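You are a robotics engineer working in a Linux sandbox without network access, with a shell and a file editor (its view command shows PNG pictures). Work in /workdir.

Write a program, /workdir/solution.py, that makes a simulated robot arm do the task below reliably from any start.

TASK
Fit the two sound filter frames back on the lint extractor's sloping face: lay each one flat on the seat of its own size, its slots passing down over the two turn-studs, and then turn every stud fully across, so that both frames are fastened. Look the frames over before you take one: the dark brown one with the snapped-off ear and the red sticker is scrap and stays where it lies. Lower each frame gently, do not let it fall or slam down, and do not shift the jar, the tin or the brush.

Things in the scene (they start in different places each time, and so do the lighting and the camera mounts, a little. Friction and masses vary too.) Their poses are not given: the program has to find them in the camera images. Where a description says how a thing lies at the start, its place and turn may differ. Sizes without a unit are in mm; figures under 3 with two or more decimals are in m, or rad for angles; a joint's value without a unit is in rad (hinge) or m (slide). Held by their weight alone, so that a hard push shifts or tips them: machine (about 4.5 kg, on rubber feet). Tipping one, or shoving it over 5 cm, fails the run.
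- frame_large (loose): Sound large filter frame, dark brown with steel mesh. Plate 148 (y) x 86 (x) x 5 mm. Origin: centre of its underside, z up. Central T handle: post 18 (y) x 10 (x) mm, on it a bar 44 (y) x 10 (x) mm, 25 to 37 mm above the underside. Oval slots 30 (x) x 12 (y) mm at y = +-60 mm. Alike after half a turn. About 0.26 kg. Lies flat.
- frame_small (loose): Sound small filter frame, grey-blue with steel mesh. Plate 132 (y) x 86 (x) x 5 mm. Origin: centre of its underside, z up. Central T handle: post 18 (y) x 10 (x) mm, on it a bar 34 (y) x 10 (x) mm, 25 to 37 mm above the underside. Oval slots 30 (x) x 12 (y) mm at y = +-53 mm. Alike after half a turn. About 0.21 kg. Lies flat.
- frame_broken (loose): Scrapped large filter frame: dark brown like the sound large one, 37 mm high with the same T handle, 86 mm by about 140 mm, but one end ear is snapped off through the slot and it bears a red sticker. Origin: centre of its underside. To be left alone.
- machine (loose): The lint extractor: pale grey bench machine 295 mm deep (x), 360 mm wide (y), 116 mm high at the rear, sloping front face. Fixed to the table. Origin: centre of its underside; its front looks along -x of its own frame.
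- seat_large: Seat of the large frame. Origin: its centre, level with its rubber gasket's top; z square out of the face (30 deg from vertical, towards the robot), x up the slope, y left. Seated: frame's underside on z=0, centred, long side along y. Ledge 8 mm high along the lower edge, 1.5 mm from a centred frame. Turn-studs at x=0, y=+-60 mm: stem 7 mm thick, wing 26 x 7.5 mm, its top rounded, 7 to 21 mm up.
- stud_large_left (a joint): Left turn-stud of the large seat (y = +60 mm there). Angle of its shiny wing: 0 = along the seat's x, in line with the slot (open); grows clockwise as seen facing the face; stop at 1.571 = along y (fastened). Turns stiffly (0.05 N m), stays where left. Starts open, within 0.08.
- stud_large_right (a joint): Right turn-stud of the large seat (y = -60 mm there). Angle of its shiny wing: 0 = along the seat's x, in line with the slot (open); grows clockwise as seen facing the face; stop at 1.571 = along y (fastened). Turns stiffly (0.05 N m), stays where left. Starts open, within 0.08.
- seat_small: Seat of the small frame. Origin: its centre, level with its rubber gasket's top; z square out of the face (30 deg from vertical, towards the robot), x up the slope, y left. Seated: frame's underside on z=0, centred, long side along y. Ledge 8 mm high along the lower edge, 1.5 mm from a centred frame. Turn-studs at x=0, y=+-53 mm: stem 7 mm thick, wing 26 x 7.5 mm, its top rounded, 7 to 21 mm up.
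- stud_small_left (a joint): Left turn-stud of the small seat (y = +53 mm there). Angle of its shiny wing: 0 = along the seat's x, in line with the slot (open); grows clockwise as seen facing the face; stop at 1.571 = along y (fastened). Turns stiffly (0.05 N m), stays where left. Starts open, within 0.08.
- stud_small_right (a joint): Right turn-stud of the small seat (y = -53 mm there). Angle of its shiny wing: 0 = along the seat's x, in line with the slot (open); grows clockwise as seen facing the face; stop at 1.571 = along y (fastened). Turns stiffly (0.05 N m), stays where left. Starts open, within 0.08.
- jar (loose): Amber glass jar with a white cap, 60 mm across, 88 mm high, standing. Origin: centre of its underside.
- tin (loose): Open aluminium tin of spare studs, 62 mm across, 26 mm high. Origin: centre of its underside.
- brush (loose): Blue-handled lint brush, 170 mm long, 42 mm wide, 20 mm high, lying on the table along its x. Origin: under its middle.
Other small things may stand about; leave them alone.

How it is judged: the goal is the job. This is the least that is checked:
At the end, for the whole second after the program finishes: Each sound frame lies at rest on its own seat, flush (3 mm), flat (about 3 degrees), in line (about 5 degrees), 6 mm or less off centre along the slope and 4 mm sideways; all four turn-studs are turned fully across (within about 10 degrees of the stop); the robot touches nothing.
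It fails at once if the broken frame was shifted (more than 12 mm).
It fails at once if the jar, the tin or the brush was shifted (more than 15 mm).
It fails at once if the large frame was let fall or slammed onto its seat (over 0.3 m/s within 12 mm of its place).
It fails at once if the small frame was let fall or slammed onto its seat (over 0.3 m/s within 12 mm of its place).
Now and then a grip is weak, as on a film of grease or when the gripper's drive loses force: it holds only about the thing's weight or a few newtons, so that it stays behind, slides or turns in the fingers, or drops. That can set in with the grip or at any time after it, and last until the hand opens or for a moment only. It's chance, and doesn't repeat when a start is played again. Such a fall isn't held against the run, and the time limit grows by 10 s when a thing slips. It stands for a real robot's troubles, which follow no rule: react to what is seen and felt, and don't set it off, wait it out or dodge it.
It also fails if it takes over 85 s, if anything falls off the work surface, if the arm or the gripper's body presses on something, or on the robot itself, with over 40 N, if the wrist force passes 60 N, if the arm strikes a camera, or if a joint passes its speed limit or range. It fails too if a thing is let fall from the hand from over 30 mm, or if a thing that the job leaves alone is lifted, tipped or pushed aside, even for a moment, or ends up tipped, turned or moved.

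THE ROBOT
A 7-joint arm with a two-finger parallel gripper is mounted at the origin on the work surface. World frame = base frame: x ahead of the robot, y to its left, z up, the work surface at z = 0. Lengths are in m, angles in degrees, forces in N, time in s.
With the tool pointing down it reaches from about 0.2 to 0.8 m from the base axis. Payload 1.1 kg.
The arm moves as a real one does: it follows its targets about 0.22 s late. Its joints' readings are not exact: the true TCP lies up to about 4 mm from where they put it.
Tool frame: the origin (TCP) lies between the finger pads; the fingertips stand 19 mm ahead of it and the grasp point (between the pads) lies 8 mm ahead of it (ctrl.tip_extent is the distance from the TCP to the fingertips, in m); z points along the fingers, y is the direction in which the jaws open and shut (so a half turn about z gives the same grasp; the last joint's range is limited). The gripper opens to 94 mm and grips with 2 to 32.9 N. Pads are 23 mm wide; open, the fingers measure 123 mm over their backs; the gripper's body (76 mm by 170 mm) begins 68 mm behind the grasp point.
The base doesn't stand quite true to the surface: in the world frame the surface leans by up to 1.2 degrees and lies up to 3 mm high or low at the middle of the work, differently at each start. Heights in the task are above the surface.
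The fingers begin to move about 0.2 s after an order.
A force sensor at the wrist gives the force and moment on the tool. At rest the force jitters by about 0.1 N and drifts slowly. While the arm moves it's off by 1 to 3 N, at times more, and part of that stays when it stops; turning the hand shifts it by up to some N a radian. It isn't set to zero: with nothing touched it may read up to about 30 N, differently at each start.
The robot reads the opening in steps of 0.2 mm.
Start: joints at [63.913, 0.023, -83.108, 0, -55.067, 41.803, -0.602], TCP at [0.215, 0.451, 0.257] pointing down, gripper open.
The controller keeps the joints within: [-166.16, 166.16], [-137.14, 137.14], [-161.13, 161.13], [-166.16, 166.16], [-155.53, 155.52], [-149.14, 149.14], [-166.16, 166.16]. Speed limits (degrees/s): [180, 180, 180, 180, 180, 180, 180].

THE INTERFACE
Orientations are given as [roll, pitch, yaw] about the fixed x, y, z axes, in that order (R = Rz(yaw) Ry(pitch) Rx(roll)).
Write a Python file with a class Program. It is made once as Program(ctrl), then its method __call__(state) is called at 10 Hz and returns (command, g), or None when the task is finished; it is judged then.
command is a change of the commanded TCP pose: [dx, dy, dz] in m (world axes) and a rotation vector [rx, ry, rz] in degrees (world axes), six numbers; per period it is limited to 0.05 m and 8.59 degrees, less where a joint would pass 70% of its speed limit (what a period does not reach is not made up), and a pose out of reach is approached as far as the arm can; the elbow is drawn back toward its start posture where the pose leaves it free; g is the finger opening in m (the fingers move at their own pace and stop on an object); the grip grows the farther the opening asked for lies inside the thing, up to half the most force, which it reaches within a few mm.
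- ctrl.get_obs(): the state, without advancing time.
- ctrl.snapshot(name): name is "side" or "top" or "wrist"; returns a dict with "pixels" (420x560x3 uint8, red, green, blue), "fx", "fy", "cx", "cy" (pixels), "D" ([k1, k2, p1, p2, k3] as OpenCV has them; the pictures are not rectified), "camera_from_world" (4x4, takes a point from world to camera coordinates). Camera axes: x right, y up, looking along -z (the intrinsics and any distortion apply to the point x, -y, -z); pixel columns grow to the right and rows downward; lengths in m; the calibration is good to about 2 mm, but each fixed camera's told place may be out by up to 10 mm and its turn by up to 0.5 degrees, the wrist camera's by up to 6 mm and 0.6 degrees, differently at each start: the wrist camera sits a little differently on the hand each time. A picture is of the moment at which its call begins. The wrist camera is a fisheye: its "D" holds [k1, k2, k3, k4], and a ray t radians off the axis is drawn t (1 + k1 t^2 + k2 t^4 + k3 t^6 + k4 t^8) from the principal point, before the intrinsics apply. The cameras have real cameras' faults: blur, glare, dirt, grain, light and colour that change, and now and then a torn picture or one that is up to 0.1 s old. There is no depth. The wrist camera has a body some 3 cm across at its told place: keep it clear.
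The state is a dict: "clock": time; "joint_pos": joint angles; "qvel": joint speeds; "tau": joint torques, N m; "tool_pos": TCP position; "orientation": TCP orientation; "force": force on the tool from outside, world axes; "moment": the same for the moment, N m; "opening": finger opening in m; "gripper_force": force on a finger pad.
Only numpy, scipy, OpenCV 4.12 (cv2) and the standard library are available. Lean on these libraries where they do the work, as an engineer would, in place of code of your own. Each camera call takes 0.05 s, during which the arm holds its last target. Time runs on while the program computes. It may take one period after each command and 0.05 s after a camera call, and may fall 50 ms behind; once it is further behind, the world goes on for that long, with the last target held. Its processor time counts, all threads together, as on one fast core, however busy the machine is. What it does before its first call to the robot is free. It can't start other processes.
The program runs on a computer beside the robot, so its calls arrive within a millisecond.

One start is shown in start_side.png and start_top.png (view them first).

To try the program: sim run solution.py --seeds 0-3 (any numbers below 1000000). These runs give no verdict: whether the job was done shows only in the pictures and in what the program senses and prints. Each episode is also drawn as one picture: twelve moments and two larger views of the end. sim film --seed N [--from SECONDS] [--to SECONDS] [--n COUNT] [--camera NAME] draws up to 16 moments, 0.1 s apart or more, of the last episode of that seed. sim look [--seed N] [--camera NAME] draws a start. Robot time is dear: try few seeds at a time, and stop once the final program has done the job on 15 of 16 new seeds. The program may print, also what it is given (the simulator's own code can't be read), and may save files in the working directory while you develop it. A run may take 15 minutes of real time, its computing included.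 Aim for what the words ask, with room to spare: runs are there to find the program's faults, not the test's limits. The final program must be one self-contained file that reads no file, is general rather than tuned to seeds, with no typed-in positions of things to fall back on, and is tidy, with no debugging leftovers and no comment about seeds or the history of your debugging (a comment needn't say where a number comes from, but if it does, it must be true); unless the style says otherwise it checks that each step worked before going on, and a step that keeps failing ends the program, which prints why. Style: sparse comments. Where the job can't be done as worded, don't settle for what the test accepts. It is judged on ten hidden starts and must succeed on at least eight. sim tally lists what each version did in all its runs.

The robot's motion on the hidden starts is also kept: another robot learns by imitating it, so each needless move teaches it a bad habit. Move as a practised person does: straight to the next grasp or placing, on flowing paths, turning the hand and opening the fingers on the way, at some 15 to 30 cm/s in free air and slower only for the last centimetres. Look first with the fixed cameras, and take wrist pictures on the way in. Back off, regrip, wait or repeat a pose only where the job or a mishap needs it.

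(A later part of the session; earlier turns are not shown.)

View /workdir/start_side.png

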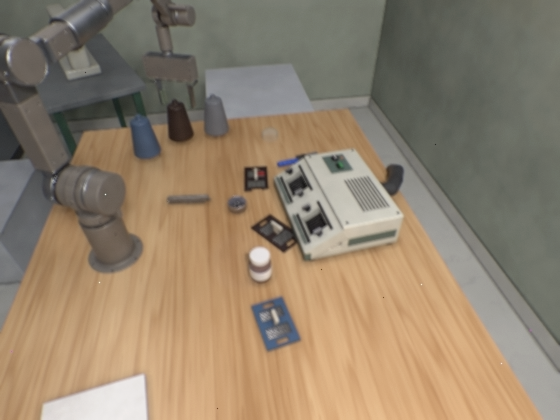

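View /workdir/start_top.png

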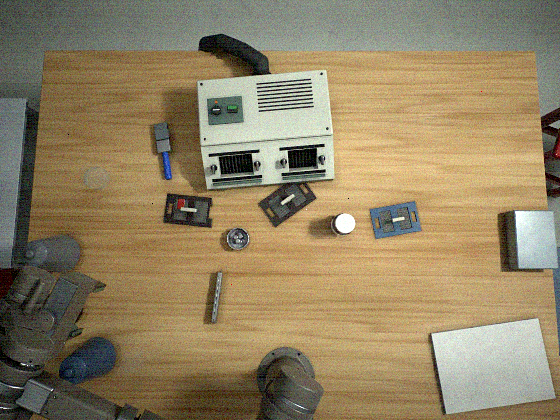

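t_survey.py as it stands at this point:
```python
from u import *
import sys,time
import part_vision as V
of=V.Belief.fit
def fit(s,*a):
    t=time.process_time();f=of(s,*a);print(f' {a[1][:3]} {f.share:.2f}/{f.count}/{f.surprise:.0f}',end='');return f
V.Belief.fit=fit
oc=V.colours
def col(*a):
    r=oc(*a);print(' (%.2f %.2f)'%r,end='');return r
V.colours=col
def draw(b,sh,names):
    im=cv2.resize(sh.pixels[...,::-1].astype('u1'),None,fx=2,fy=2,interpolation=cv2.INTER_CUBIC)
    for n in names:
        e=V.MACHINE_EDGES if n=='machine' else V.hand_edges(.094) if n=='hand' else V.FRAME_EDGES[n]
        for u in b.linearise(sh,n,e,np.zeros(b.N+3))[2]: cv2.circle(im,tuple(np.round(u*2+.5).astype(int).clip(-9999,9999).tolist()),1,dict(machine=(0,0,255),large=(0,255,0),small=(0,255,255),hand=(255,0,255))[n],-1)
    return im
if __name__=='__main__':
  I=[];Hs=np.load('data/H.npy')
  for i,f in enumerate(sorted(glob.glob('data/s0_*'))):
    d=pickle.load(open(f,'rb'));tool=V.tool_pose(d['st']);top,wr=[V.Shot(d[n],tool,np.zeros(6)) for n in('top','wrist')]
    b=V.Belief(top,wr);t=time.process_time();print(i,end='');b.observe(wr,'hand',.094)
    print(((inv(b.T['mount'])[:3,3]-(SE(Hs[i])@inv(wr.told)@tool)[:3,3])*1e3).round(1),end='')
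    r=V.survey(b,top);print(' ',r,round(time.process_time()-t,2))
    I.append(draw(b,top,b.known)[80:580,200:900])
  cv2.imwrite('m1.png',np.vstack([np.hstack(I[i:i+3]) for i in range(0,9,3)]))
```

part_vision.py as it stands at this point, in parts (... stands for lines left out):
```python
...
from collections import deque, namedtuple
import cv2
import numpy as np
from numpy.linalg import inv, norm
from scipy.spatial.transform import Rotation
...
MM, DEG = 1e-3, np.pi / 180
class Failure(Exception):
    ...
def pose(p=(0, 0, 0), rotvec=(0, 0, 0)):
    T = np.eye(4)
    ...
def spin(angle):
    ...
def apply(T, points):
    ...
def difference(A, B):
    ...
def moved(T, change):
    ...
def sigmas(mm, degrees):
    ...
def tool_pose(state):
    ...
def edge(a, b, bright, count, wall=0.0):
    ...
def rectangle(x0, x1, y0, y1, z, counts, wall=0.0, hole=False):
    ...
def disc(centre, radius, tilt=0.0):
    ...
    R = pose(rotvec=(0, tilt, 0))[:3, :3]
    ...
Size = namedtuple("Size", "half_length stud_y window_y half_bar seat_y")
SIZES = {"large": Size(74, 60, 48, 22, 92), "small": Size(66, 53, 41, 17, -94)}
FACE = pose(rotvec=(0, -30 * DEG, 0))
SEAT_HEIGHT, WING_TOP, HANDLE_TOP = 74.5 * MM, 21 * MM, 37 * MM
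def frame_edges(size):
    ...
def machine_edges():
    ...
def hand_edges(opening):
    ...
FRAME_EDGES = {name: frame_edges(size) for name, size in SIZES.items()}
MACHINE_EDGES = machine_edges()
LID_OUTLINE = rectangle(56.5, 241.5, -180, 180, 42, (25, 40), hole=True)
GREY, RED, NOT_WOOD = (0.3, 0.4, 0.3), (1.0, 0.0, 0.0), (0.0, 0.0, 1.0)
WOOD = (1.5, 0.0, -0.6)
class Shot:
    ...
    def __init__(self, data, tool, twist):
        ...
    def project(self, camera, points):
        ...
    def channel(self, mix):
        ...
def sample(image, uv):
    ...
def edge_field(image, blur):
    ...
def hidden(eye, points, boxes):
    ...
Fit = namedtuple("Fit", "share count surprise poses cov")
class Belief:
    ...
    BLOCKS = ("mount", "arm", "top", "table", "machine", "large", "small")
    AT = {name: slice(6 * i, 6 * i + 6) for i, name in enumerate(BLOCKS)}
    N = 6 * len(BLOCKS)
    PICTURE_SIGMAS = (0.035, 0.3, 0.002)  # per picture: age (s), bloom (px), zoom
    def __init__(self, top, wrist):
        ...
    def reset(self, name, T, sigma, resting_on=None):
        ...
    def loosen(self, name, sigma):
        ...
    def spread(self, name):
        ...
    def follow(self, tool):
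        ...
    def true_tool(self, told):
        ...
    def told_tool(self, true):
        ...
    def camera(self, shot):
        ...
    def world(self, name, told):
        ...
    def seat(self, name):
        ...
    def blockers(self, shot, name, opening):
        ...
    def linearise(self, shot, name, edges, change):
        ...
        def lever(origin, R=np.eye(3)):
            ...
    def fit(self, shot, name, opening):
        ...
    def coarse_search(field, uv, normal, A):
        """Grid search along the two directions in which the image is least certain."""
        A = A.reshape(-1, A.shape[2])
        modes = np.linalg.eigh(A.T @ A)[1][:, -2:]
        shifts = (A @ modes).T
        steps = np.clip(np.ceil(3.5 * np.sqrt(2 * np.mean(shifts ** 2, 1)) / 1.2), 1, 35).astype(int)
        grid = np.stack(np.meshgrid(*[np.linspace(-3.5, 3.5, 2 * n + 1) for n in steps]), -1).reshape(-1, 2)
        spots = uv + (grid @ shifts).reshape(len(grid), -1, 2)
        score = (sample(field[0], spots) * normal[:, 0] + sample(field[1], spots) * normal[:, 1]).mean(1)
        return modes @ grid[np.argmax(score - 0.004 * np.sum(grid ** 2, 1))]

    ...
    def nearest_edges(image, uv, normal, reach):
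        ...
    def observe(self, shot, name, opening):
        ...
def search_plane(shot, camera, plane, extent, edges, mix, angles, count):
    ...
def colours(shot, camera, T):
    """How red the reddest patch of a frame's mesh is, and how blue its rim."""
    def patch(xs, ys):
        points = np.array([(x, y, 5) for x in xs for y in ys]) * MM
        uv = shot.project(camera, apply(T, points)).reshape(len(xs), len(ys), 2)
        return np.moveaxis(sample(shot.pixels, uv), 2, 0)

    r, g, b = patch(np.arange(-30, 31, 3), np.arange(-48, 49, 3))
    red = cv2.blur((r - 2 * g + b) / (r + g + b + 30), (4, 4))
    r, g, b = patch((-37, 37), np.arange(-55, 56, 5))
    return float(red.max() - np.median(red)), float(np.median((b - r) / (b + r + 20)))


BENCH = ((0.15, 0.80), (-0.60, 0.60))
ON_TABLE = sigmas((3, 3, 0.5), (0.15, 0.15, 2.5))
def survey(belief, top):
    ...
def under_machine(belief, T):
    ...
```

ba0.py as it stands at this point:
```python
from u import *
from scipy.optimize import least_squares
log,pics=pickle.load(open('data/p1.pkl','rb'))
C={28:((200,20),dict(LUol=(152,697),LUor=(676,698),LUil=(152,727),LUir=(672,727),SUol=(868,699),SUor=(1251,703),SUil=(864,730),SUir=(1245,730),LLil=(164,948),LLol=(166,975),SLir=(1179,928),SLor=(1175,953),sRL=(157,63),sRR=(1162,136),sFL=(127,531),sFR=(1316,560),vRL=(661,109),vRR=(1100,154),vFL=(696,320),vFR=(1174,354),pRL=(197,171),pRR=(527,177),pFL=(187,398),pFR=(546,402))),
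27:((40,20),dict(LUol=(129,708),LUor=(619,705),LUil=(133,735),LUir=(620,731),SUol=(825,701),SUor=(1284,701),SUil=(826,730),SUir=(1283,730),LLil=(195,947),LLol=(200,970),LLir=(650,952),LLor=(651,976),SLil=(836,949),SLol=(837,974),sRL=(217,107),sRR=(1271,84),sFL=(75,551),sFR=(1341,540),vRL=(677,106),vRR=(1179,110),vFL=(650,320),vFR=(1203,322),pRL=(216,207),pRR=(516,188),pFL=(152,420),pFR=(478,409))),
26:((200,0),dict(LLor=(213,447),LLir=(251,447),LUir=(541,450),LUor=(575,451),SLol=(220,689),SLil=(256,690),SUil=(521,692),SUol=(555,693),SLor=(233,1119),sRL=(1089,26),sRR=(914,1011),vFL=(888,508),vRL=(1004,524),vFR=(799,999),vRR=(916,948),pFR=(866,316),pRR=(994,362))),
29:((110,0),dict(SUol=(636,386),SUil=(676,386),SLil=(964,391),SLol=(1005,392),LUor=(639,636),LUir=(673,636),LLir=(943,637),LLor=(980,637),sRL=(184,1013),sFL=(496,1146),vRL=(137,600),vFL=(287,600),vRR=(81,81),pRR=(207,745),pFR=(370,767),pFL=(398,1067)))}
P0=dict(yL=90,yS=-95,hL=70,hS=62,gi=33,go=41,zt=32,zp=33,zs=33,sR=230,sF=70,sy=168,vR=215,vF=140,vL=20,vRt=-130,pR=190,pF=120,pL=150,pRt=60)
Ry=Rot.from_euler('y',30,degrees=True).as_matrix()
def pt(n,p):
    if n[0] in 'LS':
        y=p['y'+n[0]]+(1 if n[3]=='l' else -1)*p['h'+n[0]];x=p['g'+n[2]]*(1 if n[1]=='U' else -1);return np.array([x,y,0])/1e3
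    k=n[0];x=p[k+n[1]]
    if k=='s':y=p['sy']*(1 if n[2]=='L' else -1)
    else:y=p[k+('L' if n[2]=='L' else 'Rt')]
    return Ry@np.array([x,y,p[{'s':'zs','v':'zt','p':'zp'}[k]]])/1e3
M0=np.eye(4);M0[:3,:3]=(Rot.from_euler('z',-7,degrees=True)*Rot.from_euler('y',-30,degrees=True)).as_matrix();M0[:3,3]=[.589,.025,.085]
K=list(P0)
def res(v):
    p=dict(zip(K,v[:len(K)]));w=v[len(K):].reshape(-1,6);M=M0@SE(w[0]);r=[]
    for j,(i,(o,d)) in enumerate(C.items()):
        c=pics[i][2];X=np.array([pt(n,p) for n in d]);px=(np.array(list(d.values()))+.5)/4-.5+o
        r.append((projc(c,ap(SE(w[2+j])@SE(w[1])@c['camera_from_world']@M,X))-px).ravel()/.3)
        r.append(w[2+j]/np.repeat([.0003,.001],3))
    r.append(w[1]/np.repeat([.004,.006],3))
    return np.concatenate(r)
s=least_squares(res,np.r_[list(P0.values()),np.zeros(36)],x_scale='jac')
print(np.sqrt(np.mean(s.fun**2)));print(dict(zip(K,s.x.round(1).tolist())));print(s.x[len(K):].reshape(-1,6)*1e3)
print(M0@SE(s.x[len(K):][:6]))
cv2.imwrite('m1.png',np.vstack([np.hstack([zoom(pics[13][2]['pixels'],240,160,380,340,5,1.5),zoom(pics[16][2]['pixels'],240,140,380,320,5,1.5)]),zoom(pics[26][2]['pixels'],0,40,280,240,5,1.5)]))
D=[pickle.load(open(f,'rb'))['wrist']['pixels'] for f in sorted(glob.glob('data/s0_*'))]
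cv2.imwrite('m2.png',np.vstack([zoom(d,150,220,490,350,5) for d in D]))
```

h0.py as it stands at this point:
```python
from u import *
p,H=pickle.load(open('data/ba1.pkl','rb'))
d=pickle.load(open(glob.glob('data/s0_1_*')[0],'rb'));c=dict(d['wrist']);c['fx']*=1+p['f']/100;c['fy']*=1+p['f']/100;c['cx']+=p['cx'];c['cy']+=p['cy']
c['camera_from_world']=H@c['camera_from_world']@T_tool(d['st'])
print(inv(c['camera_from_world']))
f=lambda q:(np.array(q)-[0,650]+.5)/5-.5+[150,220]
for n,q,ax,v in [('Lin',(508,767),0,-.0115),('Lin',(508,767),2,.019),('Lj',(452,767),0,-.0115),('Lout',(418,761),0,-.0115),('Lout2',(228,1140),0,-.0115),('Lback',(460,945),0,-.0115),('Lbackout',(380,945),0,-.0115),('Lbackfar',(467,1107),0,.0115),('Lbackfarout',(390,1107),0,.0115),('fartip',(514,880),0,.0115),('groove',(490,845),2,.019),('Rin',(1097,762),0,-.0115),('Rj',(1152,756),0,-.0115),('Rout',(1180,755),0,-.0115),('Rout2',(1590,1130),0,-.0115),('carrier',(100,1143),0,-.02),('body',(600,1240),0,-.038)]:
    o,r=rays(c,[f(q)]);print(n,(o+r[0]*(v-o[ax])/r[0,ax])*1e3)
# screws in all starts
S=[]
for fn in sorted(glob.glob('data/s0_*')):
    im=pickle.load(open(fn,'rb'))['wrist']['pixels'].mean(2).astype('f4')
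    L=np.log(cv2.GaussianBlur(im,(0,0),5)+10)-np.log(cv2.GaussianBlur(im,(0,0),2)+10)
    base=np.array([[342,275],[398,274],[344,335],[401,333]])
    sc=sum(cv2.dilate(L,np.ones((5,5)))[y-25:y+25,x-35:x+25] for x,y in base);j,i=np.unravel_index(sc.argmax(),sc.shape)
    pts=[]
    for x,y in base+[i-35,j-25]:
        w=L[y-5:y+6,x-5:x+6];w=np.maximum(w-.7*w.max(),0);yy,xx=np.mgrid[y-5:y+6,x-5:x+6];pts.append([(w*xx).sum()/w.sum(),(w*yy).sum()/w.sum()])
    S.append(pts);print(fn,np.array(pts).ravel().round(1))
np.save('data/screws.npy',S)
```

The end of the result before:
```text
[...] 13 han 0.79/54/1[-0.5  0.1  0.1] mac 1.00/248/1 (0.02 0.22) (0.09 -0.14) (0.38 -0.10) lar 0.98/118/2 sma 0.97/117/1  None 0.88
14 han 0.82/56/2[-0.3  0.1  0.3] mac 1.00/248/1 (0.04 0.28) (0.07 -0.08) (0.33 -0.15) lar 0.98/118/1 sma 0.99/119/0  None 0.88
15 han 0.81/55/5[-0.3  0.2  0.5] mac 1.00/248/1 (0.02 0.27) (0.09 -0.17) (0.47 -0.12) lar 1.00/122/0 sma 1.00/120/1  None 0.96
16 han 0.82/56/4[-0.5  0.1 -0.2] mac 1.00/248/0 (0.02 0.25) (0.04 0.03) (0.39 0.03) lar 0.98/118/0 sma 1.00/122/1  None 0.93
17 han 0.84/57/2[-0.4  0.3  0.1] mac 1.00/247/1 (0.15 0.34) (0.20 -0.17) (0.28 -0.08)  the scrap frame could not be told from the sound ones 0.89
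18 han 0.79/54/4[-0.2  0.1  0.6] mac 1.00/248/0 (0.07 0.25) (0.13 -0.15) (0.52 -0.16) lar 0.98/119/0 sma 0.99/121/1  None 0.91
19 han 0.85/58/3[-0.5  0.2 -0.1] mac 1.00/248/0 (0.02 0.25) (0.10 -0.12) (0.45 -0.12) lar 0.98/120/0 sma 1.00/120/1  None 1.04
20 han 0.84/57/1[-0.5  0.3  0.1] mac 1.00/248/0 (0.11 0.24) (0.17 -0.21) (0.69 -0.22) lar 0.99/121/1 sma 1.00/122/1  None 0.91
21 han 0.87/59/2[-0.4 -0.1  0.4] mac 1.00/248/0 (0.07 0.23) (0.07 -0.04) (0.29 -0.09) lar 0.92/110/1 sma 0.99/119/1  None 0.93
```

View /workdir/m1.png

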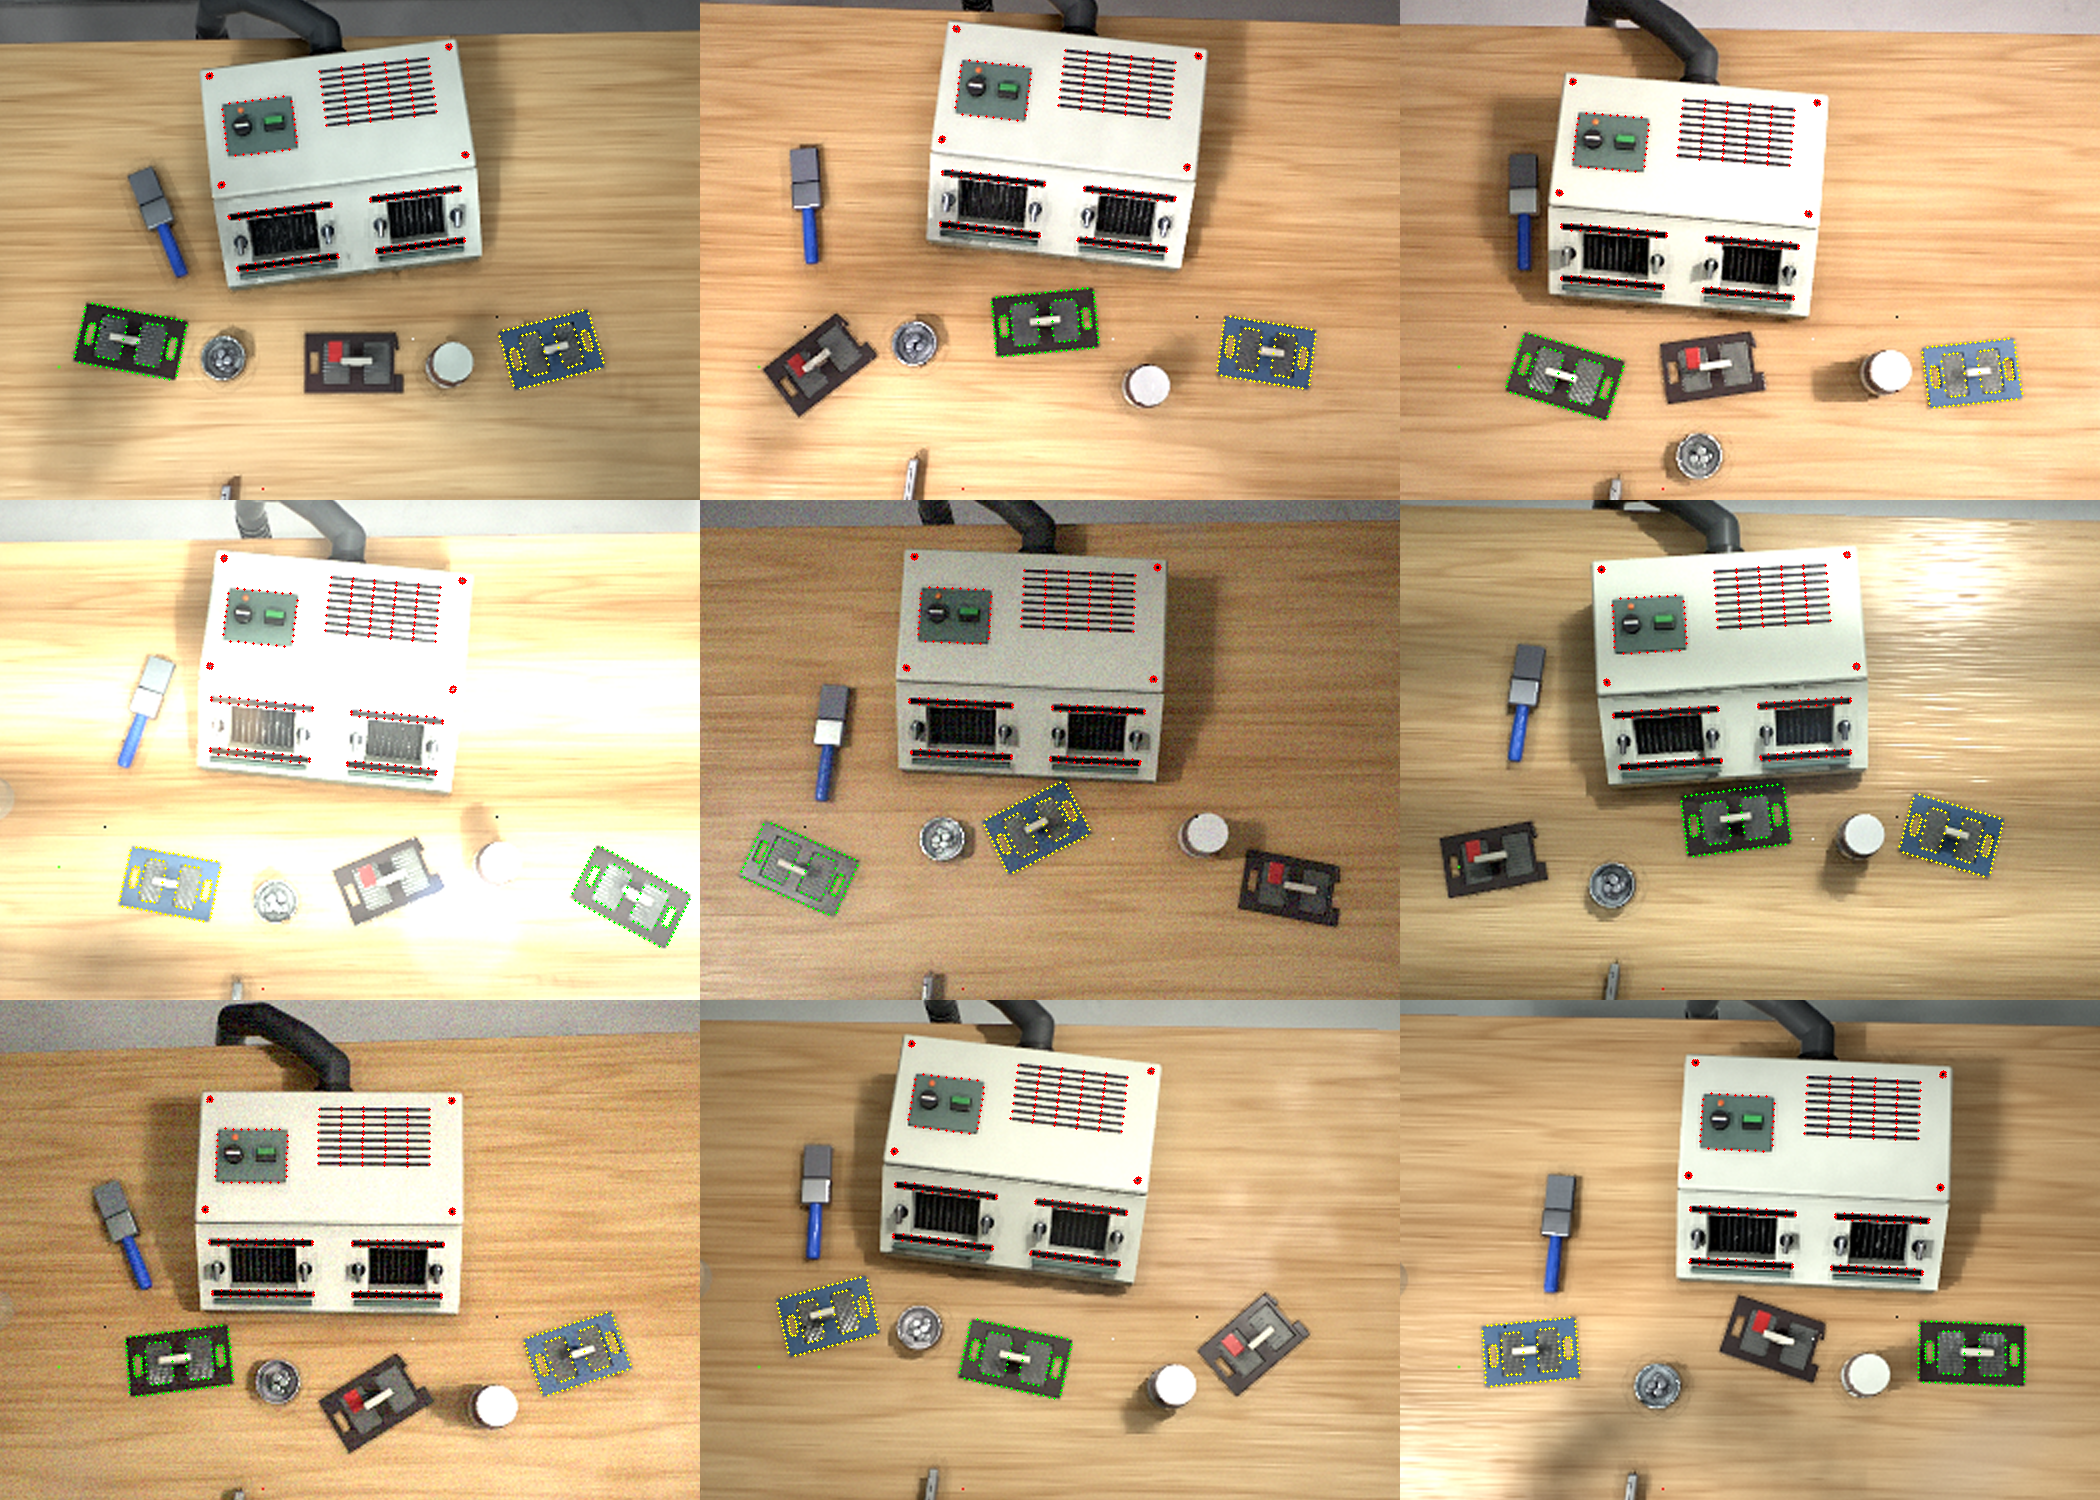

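```bash
cd /workdir; python3 - <<'E'
s=open('part_vision.py').read()
s=s.replace('''along the two directions in which''','''along the three directions in which''')
s=s.replace("[1][:, -2:]","[1][:, -3:]")
s=s.replace('''        steps = np.clip(np.ceil(3.5 * np.sqrt(2 * np.mean(shifts ** 2, 1)) / 1.2), 1, 35).astype(int)
        grid = np.stack(np.meshgrid(*[np.linspace(-3.5, 3.5, 2 * n + 1) for n in steps]), -1).reshape(-1, 2)
''','''        pixels = 3 * np.sqrt(2 * np.mean(shifts ** 2, 1))
        pitch = max(1.4, 2 * (np.prod(pixels) * len(uv) / 1.5e6) ** (1 / 3))
        steps = np.minimum(pixels / pitch, (8, 20, 22)).astype(int)
        grid = np.stack(np.meshgrid(*[np.arange(-n, n + 1) * 3 / max(n, 1) for n in steps]), -1).reshape(-1, 3)
''')
s=s.replace('''    r, g, b = patch(np.arange(-30, 31, 3), np.arange(-48, 49, 3))
    red = cv2.blur((r - 2 * g + b) / (r + g + b + 30), (4, 4))
''','''    r, g, b = patch(np.arange(-24, 25, 3), np.r_[-37:-15:3, 16:38:3])
    red = cv2.medianBlur((r - 2 * g + b) / (r + g + b + 30), 5)
''')
open('part_vision.py','w').write(s)
E
OMP_NUM_THREADS=1 python3 t_survey.py
cat > t_fly.py <<'E'
from t_survey import *
log,pics=pickle.load(open('data/p1.pkl','rb'))
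def shot(p):
    st=p[1];pr=[l[0] for l in log if l[0]['clock']<st['clock']-.04];T=V.tool_pose(st)
    tw=V.difference(T,V.tool_pose(pr[-1]))/(st['clock']-pr[-1]['clock']) if pr else np.zeros(6)
    return V.Shot(p[2],T,tw)
d=pickle.load(open(glob.glob('data/s0_1_*')[0],'rb'));wr=V.Shot(d['wrist'],V.tool_pose(d['st']),np.zeros(6));top=shot(pics[0])
b=V.Belief(top,wr);b.observe(wr,'hand',.094);V.survey(b,top);print();I=[]
for p in pics[2:34]:
    sh=shot(p);b.follow(sh.tool);t=time.process_time();print(p[0].ljust(11),end='')
    for n in('machine','large','small'):b.observe(sh,n,p[1]['opening'])
    print(' | ',b.told_tool(b.seat('large'))[:3,3]*1e3,(inv(b.T['machine'])@b.T['small'])[2]*1e3,round(time.process_time()-t,3));I.append(draw(b,sh,b.known)[100:700,200:1100])
print(inv(b.T['mount'])@inv(inv(wr.told)@wr.tool))
cv2.imwrite('m1.png',np.vstack([np.hstack([I[5],I[11]]),np.hstack([I[21],I[24]])]))
E
OMP_NUM_THREADS=1 python3 t_fly.py
```

View /workdir/m1.png

```text
0 han 0.78/53/3[-0.3  0.3  0.3] mac 1.00/248/1 (0.01 0.32) (0.01 -0.03) (0.42 -0.04) lar 0.96/117/0 sma 1.00/122/1  None 0.89
1 han 0.94/64/5[-0.2  0.2  0.9] mac 1.00/247/0 (0.01 0.27) (0.02 -0.08) (0.40 -0.07) lar 0.98/120/0 sma 0.99/121/1  None 0.96
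2 han 0.88/60/5[-0.3  0.4  0.2] mac 1.00/248/0 (0.01 0.19) (0.02 -0.09) (0.39 -0.10) lar 0.97/118/1 sma 1.00/122/1  None 0.88
3 han 0.79/54/3[-0.6  0.4  0.1] mac 0.99/246/0 (0.01 0.16) (0.02 -0.03) (0.14 -0.03) lar 0.95/114/1 sma 1.00/122/1  None 0.92
4 han 0.82/56/3[-0.5 -0.   0. ] mac 1.00/248/0 (0.03 0.26) (0.42 -0.08) (0.03 -0.02) lar 0.87/104/2 sma 1.00/120/1  None 0.89
5 han 0.88/60/1[-0.3  0.2  0.6] mac 1.00/248/0 (0.01 0.28) (0.01 -0.06) (0.43 -0.05) lar 0.89/107/2 sma 0.99/119/2  None 0.98
6 han 0.88/60/2[-0.5  0.3  0. ] mac 1.00/248/0 (0.03 0.18) (0.02 -0.13) (0.47 -0.10) lar 0.96/115/0 sma 0.99/121/1  None 0.93
7 han 0.87/59/8[-0.3  0.6  0.3] mac 1.00/248/0 (0.01 0.25) (0.01 -0.07) (0.25 -0.05) lar 0.99/121/1 sma 0.99/119/1  None 0.89
8 han 0.82/56/4[-0.5  0.2 -0. ] mac 1.00/248/0 (0.00 0.25) (0.01 -0.08) (0.47 -0.07) lar 0.96/117/1 sma 1.00/120/1  None 0.97
9 han 0.78/53/3[-0.4  0.2  0.7] mac 1.00/247/0 (0.01 0.25) (0.01 -0.09) (0.37 -0.07) lar 0.97/117/1 sma 0.98/118/1  None 0.94
10 han 0.90/61/2[-0.4  0.3 -0.2] mac 1.00/248/1 (0.01 0.35) (0.01 0.02) (0.40 0.01) lar 0.97/118/1 sma 0.99/119/1  None 0.97
11 han 0.84/57/3[-0.1  0.4  0.8] mac 1.00/248/1 (0.01 0.24) (0.01 -0.07) (0.40 -0.05) lar 0.95/116/2 sma 0.99/121/1  None 0.92
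12 han 0.79/54/2[-0.5 -0.3  0.9] mac 1.00/248/0 (0.01 -0.15) (0.01 0.13) (0.41 -0.09) lar 0.97/118/1 sma 0.98/120/1  None 0.92
13 han 0.81/55/1[-0.4  0.1  0.1] mac 1.00/248/1 (0.01 0.22) (0.01 -0.14) (0.41 -0.10) lar 0.98/118/2 sma 0.97/117/1  None 0.95
14 han 0.82/56/2[-0.3  0.2  0.3] mac 1.00/248/1 (0.01 0.28) (0.01 -0.08) (0.35 -0.15) lar 0.99/119/1 sma 0.99/119/0  None 0.91
15 han 0.81/55/5[-0.3  0.2  0.5] mac 1.00/248/1 (0.01 0.27) (0.01 -0.17) (0.48 -0.12) lar 1.00/122/0 sma 1.00/120/1  None 0.99
16 han 0.81/55/4[-0.5  0.1 -0.2] mac 1.00/248/0 (0.01 0.25) (0.01 0.03) (0.40 0.03) lar 0.98/118/0 sma 1.00/122/1  None 0.99
17 han 0.85/58/2[-0.4  0.3  0.1] mac 1.00/247/1 (0.07 0.34) (0.02 -0.17) (0.26 -0.08) lar 0.97/116/1 sma 0.98/118/0  None 1.03
18 han 0.81/55/4[-0.3  0.2  0.6] mac 1.00/248/0 (0.07 0.25) (0.05 -0.15) (0.51 -0.16) lar 0.97/118/0 sma 0.98/119/1  None 0.97
19 han 0.84/57/3[-0.4  0.2 -0.1] mac 1.00/248/0 (0.00 0.25) (0.00 -0.12) (0.46 -0.12) lar 0.98/120/0 sma 1.00/120/1  None 0.93
20 han 0.82/56/1[-0.5  0.3  0.2] mac 1.00/248/0 (0.02 0.24) (0.01 -0.21) (0.70 -0.22) lar 0.99/121/1 sma 1.00/122/1  None 1.03
21 han 0.87/59/2[-0.4 -0.1  0.4] mac 1.00/248/0 (0.04 0.23) (0.03 -0.04) (0.28 -0.09) lar 0.92/110/1 sma 0.99/119/1  None 0.97
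 han 0.84/57/3 mac 1.00/248/1 (0.01 0.24) (0.01 -0.07) (0.40 -0.05) lar 0.95/116/2 sma 0.99/121/1
small16_mv  mac 0.00/0/0 lar 0.00/0/0 sma 0.97/113/13 |  [598.6218 115.6819  75.1951] [ -0.4244  -2.2319 999.9974 -75.3888] 0.012
small16_mv  mac 0.00/0/0 lar 0.00/0/0 sma 0.99/117/0 |  [598.5088 115.7441  75.2062] [ -0.6186  -2.1935 999.9974 -75.3889] 0.011
small16_mv  mac 1.00/32/1 lar 0.00/0/0 sma 0.98/116/0 |  [597.9272 115.441   75.4087] [ -0.8645  -2.6241 999.9962 -75.4674] 0.018
small16_mv  mac 1.00/35/1 lar 0.00/0/0 sma 1.00/117/0 |  [597.4551 115.6342  75.9715] [ -1.2752  -2.8079 999.9952 -75.5632] 0.018
small16_mv  mac 1.00/41/1 lar 0.00/0/0 sma 0.99/115/0 |  [597.1962 115.6235  76.6233] [ -1.5125  -2.9586 999.9945 -75.7128] 0.018
small16_mv  mac 1.00/34/1 lar 0.00/0/0 sma 1.00/116/0 |  [597.0184 115.5827  77.113 ] [ -1.6902  -3.059  999.9939 -75.8447] 0.017
small16_mv  mac 1.00/27/0 lar 0.00/0/0 sma 1.00/114/0 |  [596.8419 115.5507  77.4506] [ -1.7064  -3.1528 999.9936 -75.8806] 0.018
small16_mv  mac 0.00/0/0 lar 0.00/0/0 sma 1.00/99/0 |  [596.8262 115.6871  77.3864] [ -1.7552  -3.1572 999.9935 -75.8946] 0.012
small16_mv  mac 0.00/0/0 lar 0.00/0/0 sma 1.00/89/0 |  [596.7539 115.6777  77.3349] [ -1.795   -3.2009 999.9933 -75.9102] 0.012
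small16_mv  mac 0.00/0/0 lar 0.00/0/0 sma 1.00/82/0 |  [596.6178 115.6613  77.3563] [ -1.8109  -3.1833 999.9933 -75.9151] 0.011
small16     mac 0.00/0/0 lar 0.00/0/0 sma 1.00/79/1 |  [595.6565 115.8479  77.5533] [ -1.908   -3.0644 999.9935 -75.9318] 0.012
small07     mac 0.00/0/0 lar 0.00/0/0 sma 1.00/65/1 |  [595.819  115.6602  78.6357] [ -2.0119  -2.8328 999.994  -75.9228] 0.015
small16b    mac 0.00/0/0 lar 0.00/0/0 sma 1.00/83/0 |  [595.8226 115.7478  78.5684] [ -2.0265  -2.7919 999.994  -75.9266] 0.014
large16     mac 1.00/54/0 lar 0.99/83/0 sma 0.00/0/0 |  [595.4965 116.1352  78.9994] [ -2.2304  -3.0047 999.993  -75.9986] 0.02
large07     mac 1.00/26/3 lar 1.00/67/0 sma 0.00/0/0 |  [596.1726 116.1332  79.252 ] [ -2.4503  -2.8316 999.993  -75.8643] 0.022
large18     mac 1.00/75/1 lar 0.99/90/0 sma 0.92/36/2 |  [595.6315 116.6653  79.205 ] [ -2.926   -2.6198 999.9923 -75.6906] 0.027
L14         mac 1.00/91/0 lar 0.99/85/0 sma 0.69/65/1 |  [595.9752 116.1948  79.046 ] [ -2.9135  -2.5021 999.9926 -75.7349] 0.027
L07         mac 0.99/74/0 lar 0.98/50/0 sma 0.52/35/0 |  [596.0735 115.9154  79.4707] [ -2.9002  -2.5983 999.9924 -75.7927] 0.026
S07_mv      mac 0.97/72/0 lar 0.96/49/0 sma 0.51/34/0 |  [596.0594 115.9035  79.5308] [ -2.8652  -2.691  999.9923 -75.8404] 0.025
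S07_mv      mac 0.94/75/0 lar 0.96/54/0 sma 0.47/27/1 |  [596.03   115.8702  79.5957] [ -2.8587  -2.7817 999.992  -75.8832] 0.026
S07_mv      mac 0.84/76/0 lar 0.94/64/0 sma 0.58/25/1 |  [595.9463 115.8364  79.4802] [ -2.8314  -2.8313 999.992  -75.9264] 0.025
S07_mv      mac 0.85/102/0 lar 0.90/96/0 sma 0.00/0/0 |  [595.9049 115.8231  79.5122] [ -2.8687  -2.7426 999.9921 -75.9488] 0.02
S07_mv      mac 0.86/128/0 lar 0.80/96/0 sma 0.00/0/0 |  [595.8217 115.8112  79.5628] [ -3.0009  -2.6085 999.9921 -75.9129] 0.022
S07_mv      mac 0.91/148/0 lar 0.87/104/0 sma 0.00/0/0 |  [595.728  115.8148  79.6733] [ -3.1055  -2.3839 999.9923 -75.8636] 0.019
S07         mac 0.93/151/1 lar 0.83/100/2 sma 0.00/0/0 |  [595.6684 116.3441  79.8325] [ -3.1384  -2.1497 999.9928 -75.8041] 0.019
S08_180     mac 0.96/218/3 lar 0.00/0/0 sma 0.00/0/0 |  [595.7774 116.684   80.2919] [ -3.152   -2.2278 999.9926 -75.8244] 0.015
L08_180     mac 0.98/213/0 lar 0.00/0/0 sma 0.00/0/0 |  [595.7647 116.4656  80.379 ] [ -3.1748  -2.2105 999.9925 -75.8131] 0.015
L07_270     mac 0.93/172/1 lar 0.83/95/1 sma 0.00/0/0 |  [595.9014 116.5303  80.4007] [ -3.1482  -2.1478 999.9927 -75.8282] 0.022
S07_270     mac 0.97/122/1 lar 0.83/34/0 sma 0.00/0/0 |  [595.8425 117.2343  80.4437] [ -3.1485  -2.0748 999.9929 -75.8292] 0.02
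mid270      mac 0.98/170/1 lar 0.90/104/1 sma 0.00/0/0 |  [595.6901 116.9253  80.8477] [ -3.1334  -2.0914 999.9929 -75.8231] 0.022
mid180      mac 0.93/170/1 lar 0.00/0/0 sma 0.80/76/2 |  [595.6764 116.6316  80.8676] [ -3.2035  -1.8184 999.9932 -75.5671] 0.024
mid180b     mac 0.99/146/0 lar 0.96/75/1 sma 0.86/101/1 |  [595.4546 116.6433  80.8001] [ -3.4003  -1.6977 999.9928 -75.4438] 0.029
[[ 1.     -0.0029  0.0072  0.0027]
 [ 0.0029  1.      0.0031 -0.0022]
 [-0.0072 -0.0031  1.      0.0007]
 [ 0.      0.      0.      1.    ]]
```

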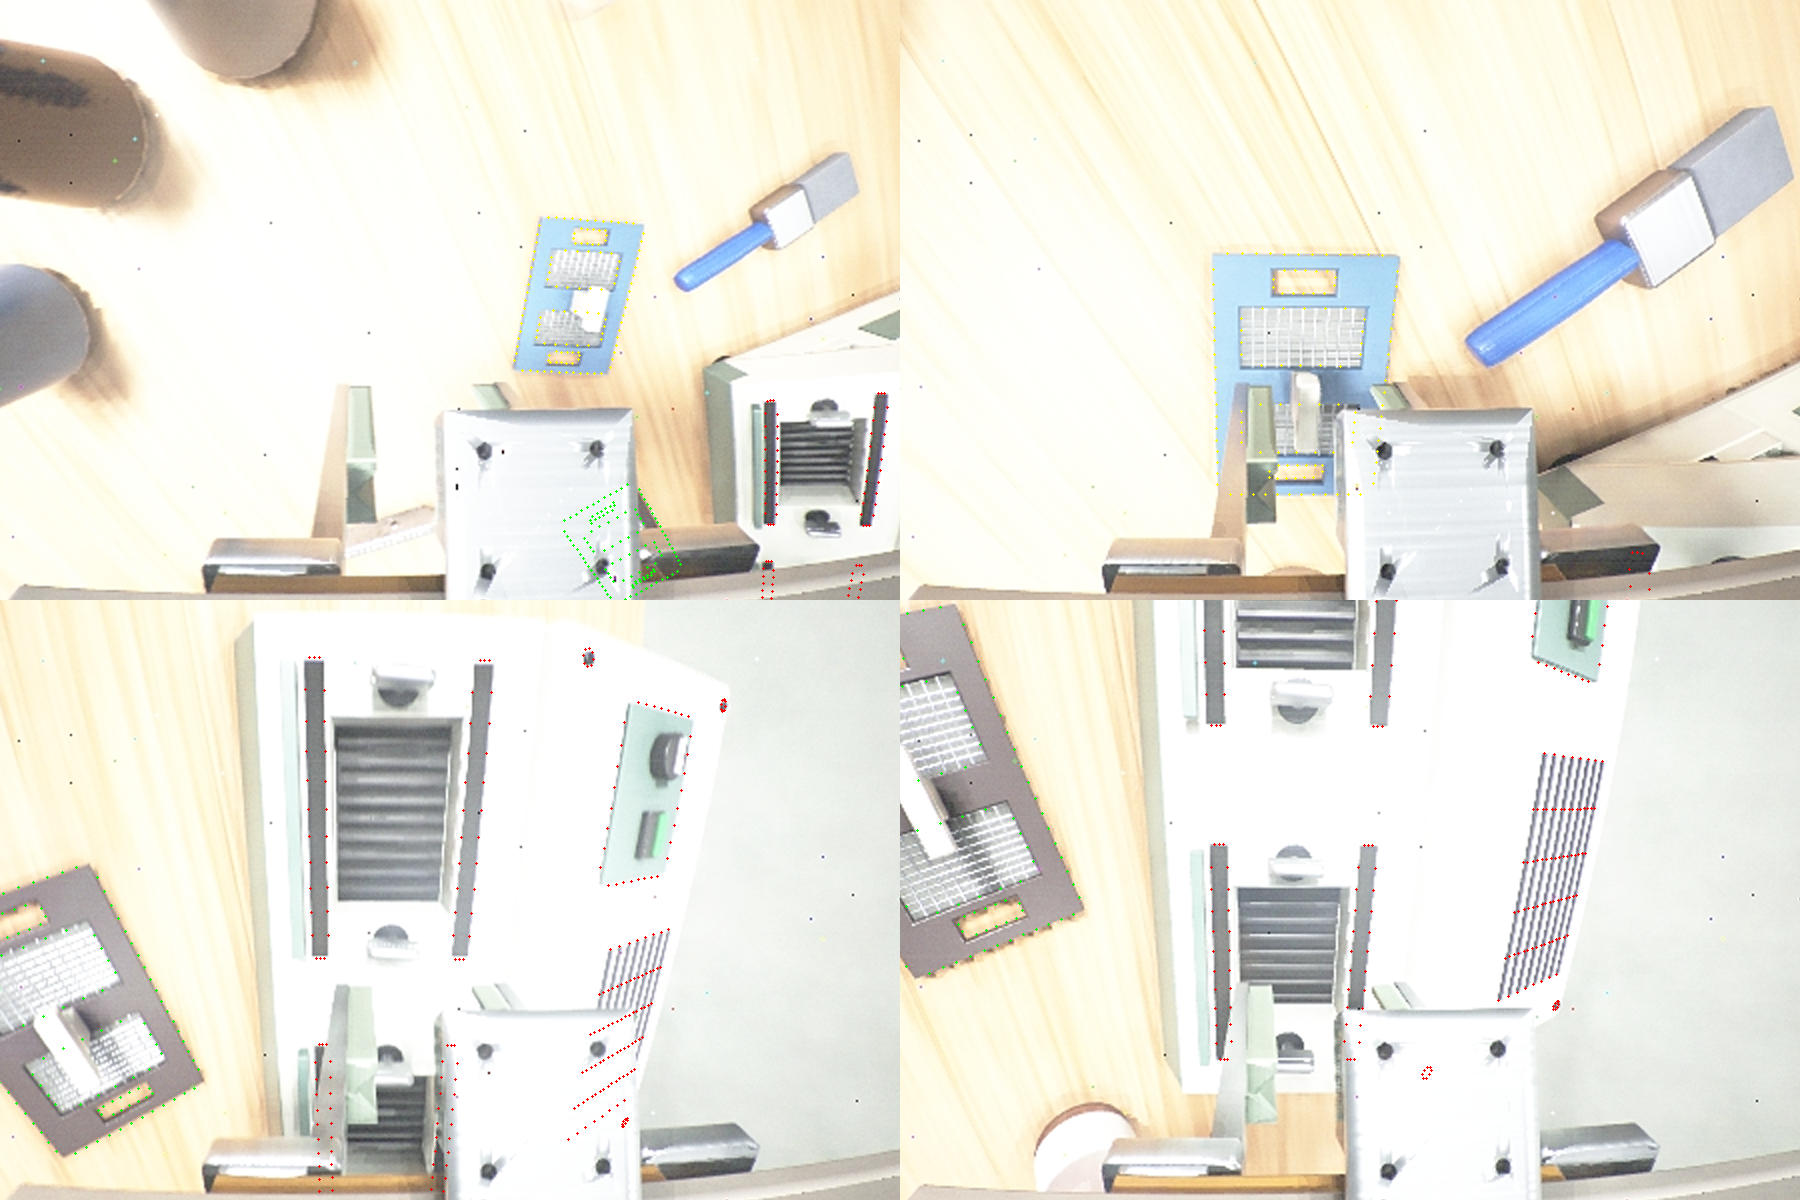

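```bash
cd /workdir; cat >> t_fly.py <<'E'
I=[]
for i,n in ((13,'small'),(18,'small'),(19,'small'),(16,'large'),(26,'large'),(29,'large')):
    sh=shot(pics[i]);b.follow(sh.tool);b.loosen(n,V.sigmas(1,.3));f=b.fit(sh,n,.04);T0=b.T;b.T=f.poses
    e=V.FRAME_EDGES[n];_,X,uv,nn,J=b.linearise(sh,n,e,np.zeros(b.N+3));seen=~V.hidden(b.camera(sh)[:3,3],X,b.blockers(sh,n,.04))&(uv>8).all(1)
    off,cl=b.nearest_edges(cv2.GaussianBlur(sh.channel(V.WOOD),(0,0),.7),uv,nn,2.5);off[~(seen&cl)]=np.nan
    cnt=np.cumsum([0,12,12,18,18]+[5,5,2,2,5,5,4,4]*2)
    import warnings;warnings.simplefilter('ignore')
    print('\n',n,np.array([np.nanmedian(off[a:c]) for a,c in zip(cnt,cnt[1:])]).round(1))
    c=np.clip(uv[seen].mean(0).astype(int)-75,0,None);im=zoom(pics[i][2]['pixels'],c[0],c[1],c[0]+150,c[1]+150,4,1.5)
    for u in uv[seen]:cv2.circle(im,tuple(np.round((u-c)*4+1.5).astype(int).tolist()),1,(0,0,255),-1)
    I.append(im);b.T=T0
cv2.imwrite('m1.png',np.vstack([np.hstack(I[:3]),np.hstack(I[3:])]))
E
OMP_NUM_THREADS=1 python3 t_fly.py | tail -12
```

View /workdir/m1.png

```text
 sma 1.00/64/0
 small [ nan -0.1  0.1  0.1  nan  nan  nan  nan  nan  nan  nan  nan -0.1 -0.4  0.5 -0.2  0.  -0.1  0.2  0.2]
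 sma 0.69/64/0
 small [ 0.4 -0.1  0.3  1.9  0.3  0.1  0.6 -1.   0.6  0.2 -0.  -1.6 -0.3  nan  nan -0.3 -0.4  0.   0.2 -1.5]
 sma 0.65/43/4
 small [ 1.   nan  0.4  1.5  0.3  0.1 -1.1  0.4  0.3  0.6 -0.7 -0.3  nan  nan  nan  nan -0.8  nan  nan  0. ]
 lar 1.00/67/0
 large [ nan -0.1  0.  -0.3  nan  nan  nan  nan  nan  nan  nan  nan -0.  -0.4  0.  -0.1  0.3  0.1  0.1 -0.2]
 lar 0.88/105/0
 large [ 0.4 -0.  -0.   0.   0.1  0.2 -0.1 -0.1  0.8  0.   0.   0.1 -0.9 -0.6 -0.   0.1 -1.9 -0.2  0.   0.3]
 lar 0.84/95/0
 large [ 1.5 -0.1 -0.1 -0.   0.2  1.1 -0.2 -0.2  1.2 -0.5 -0.2 -0.  -0.4 -0.  -0.1 -0.3 -1.1 -0.1  0.   0. ]
Traceback (most recent call last):
  File "/workdir/t_fly.py", line 26, in <module>
    cv2.imwrite('m1.png',np.vstack([np.hstack(I[:3]),np.hstack(I[3:])]))
                         ~~~~~~~~~^^^^^^^^^^^^^^^^^^^^^^^^^^^^^^^^^^^^^
ValueError: all the input array dimensions except for the concatenation axis must match exactly, but along dimension 1, the array at index 0 has size 1800 and the array at index 1 has size 1772
```

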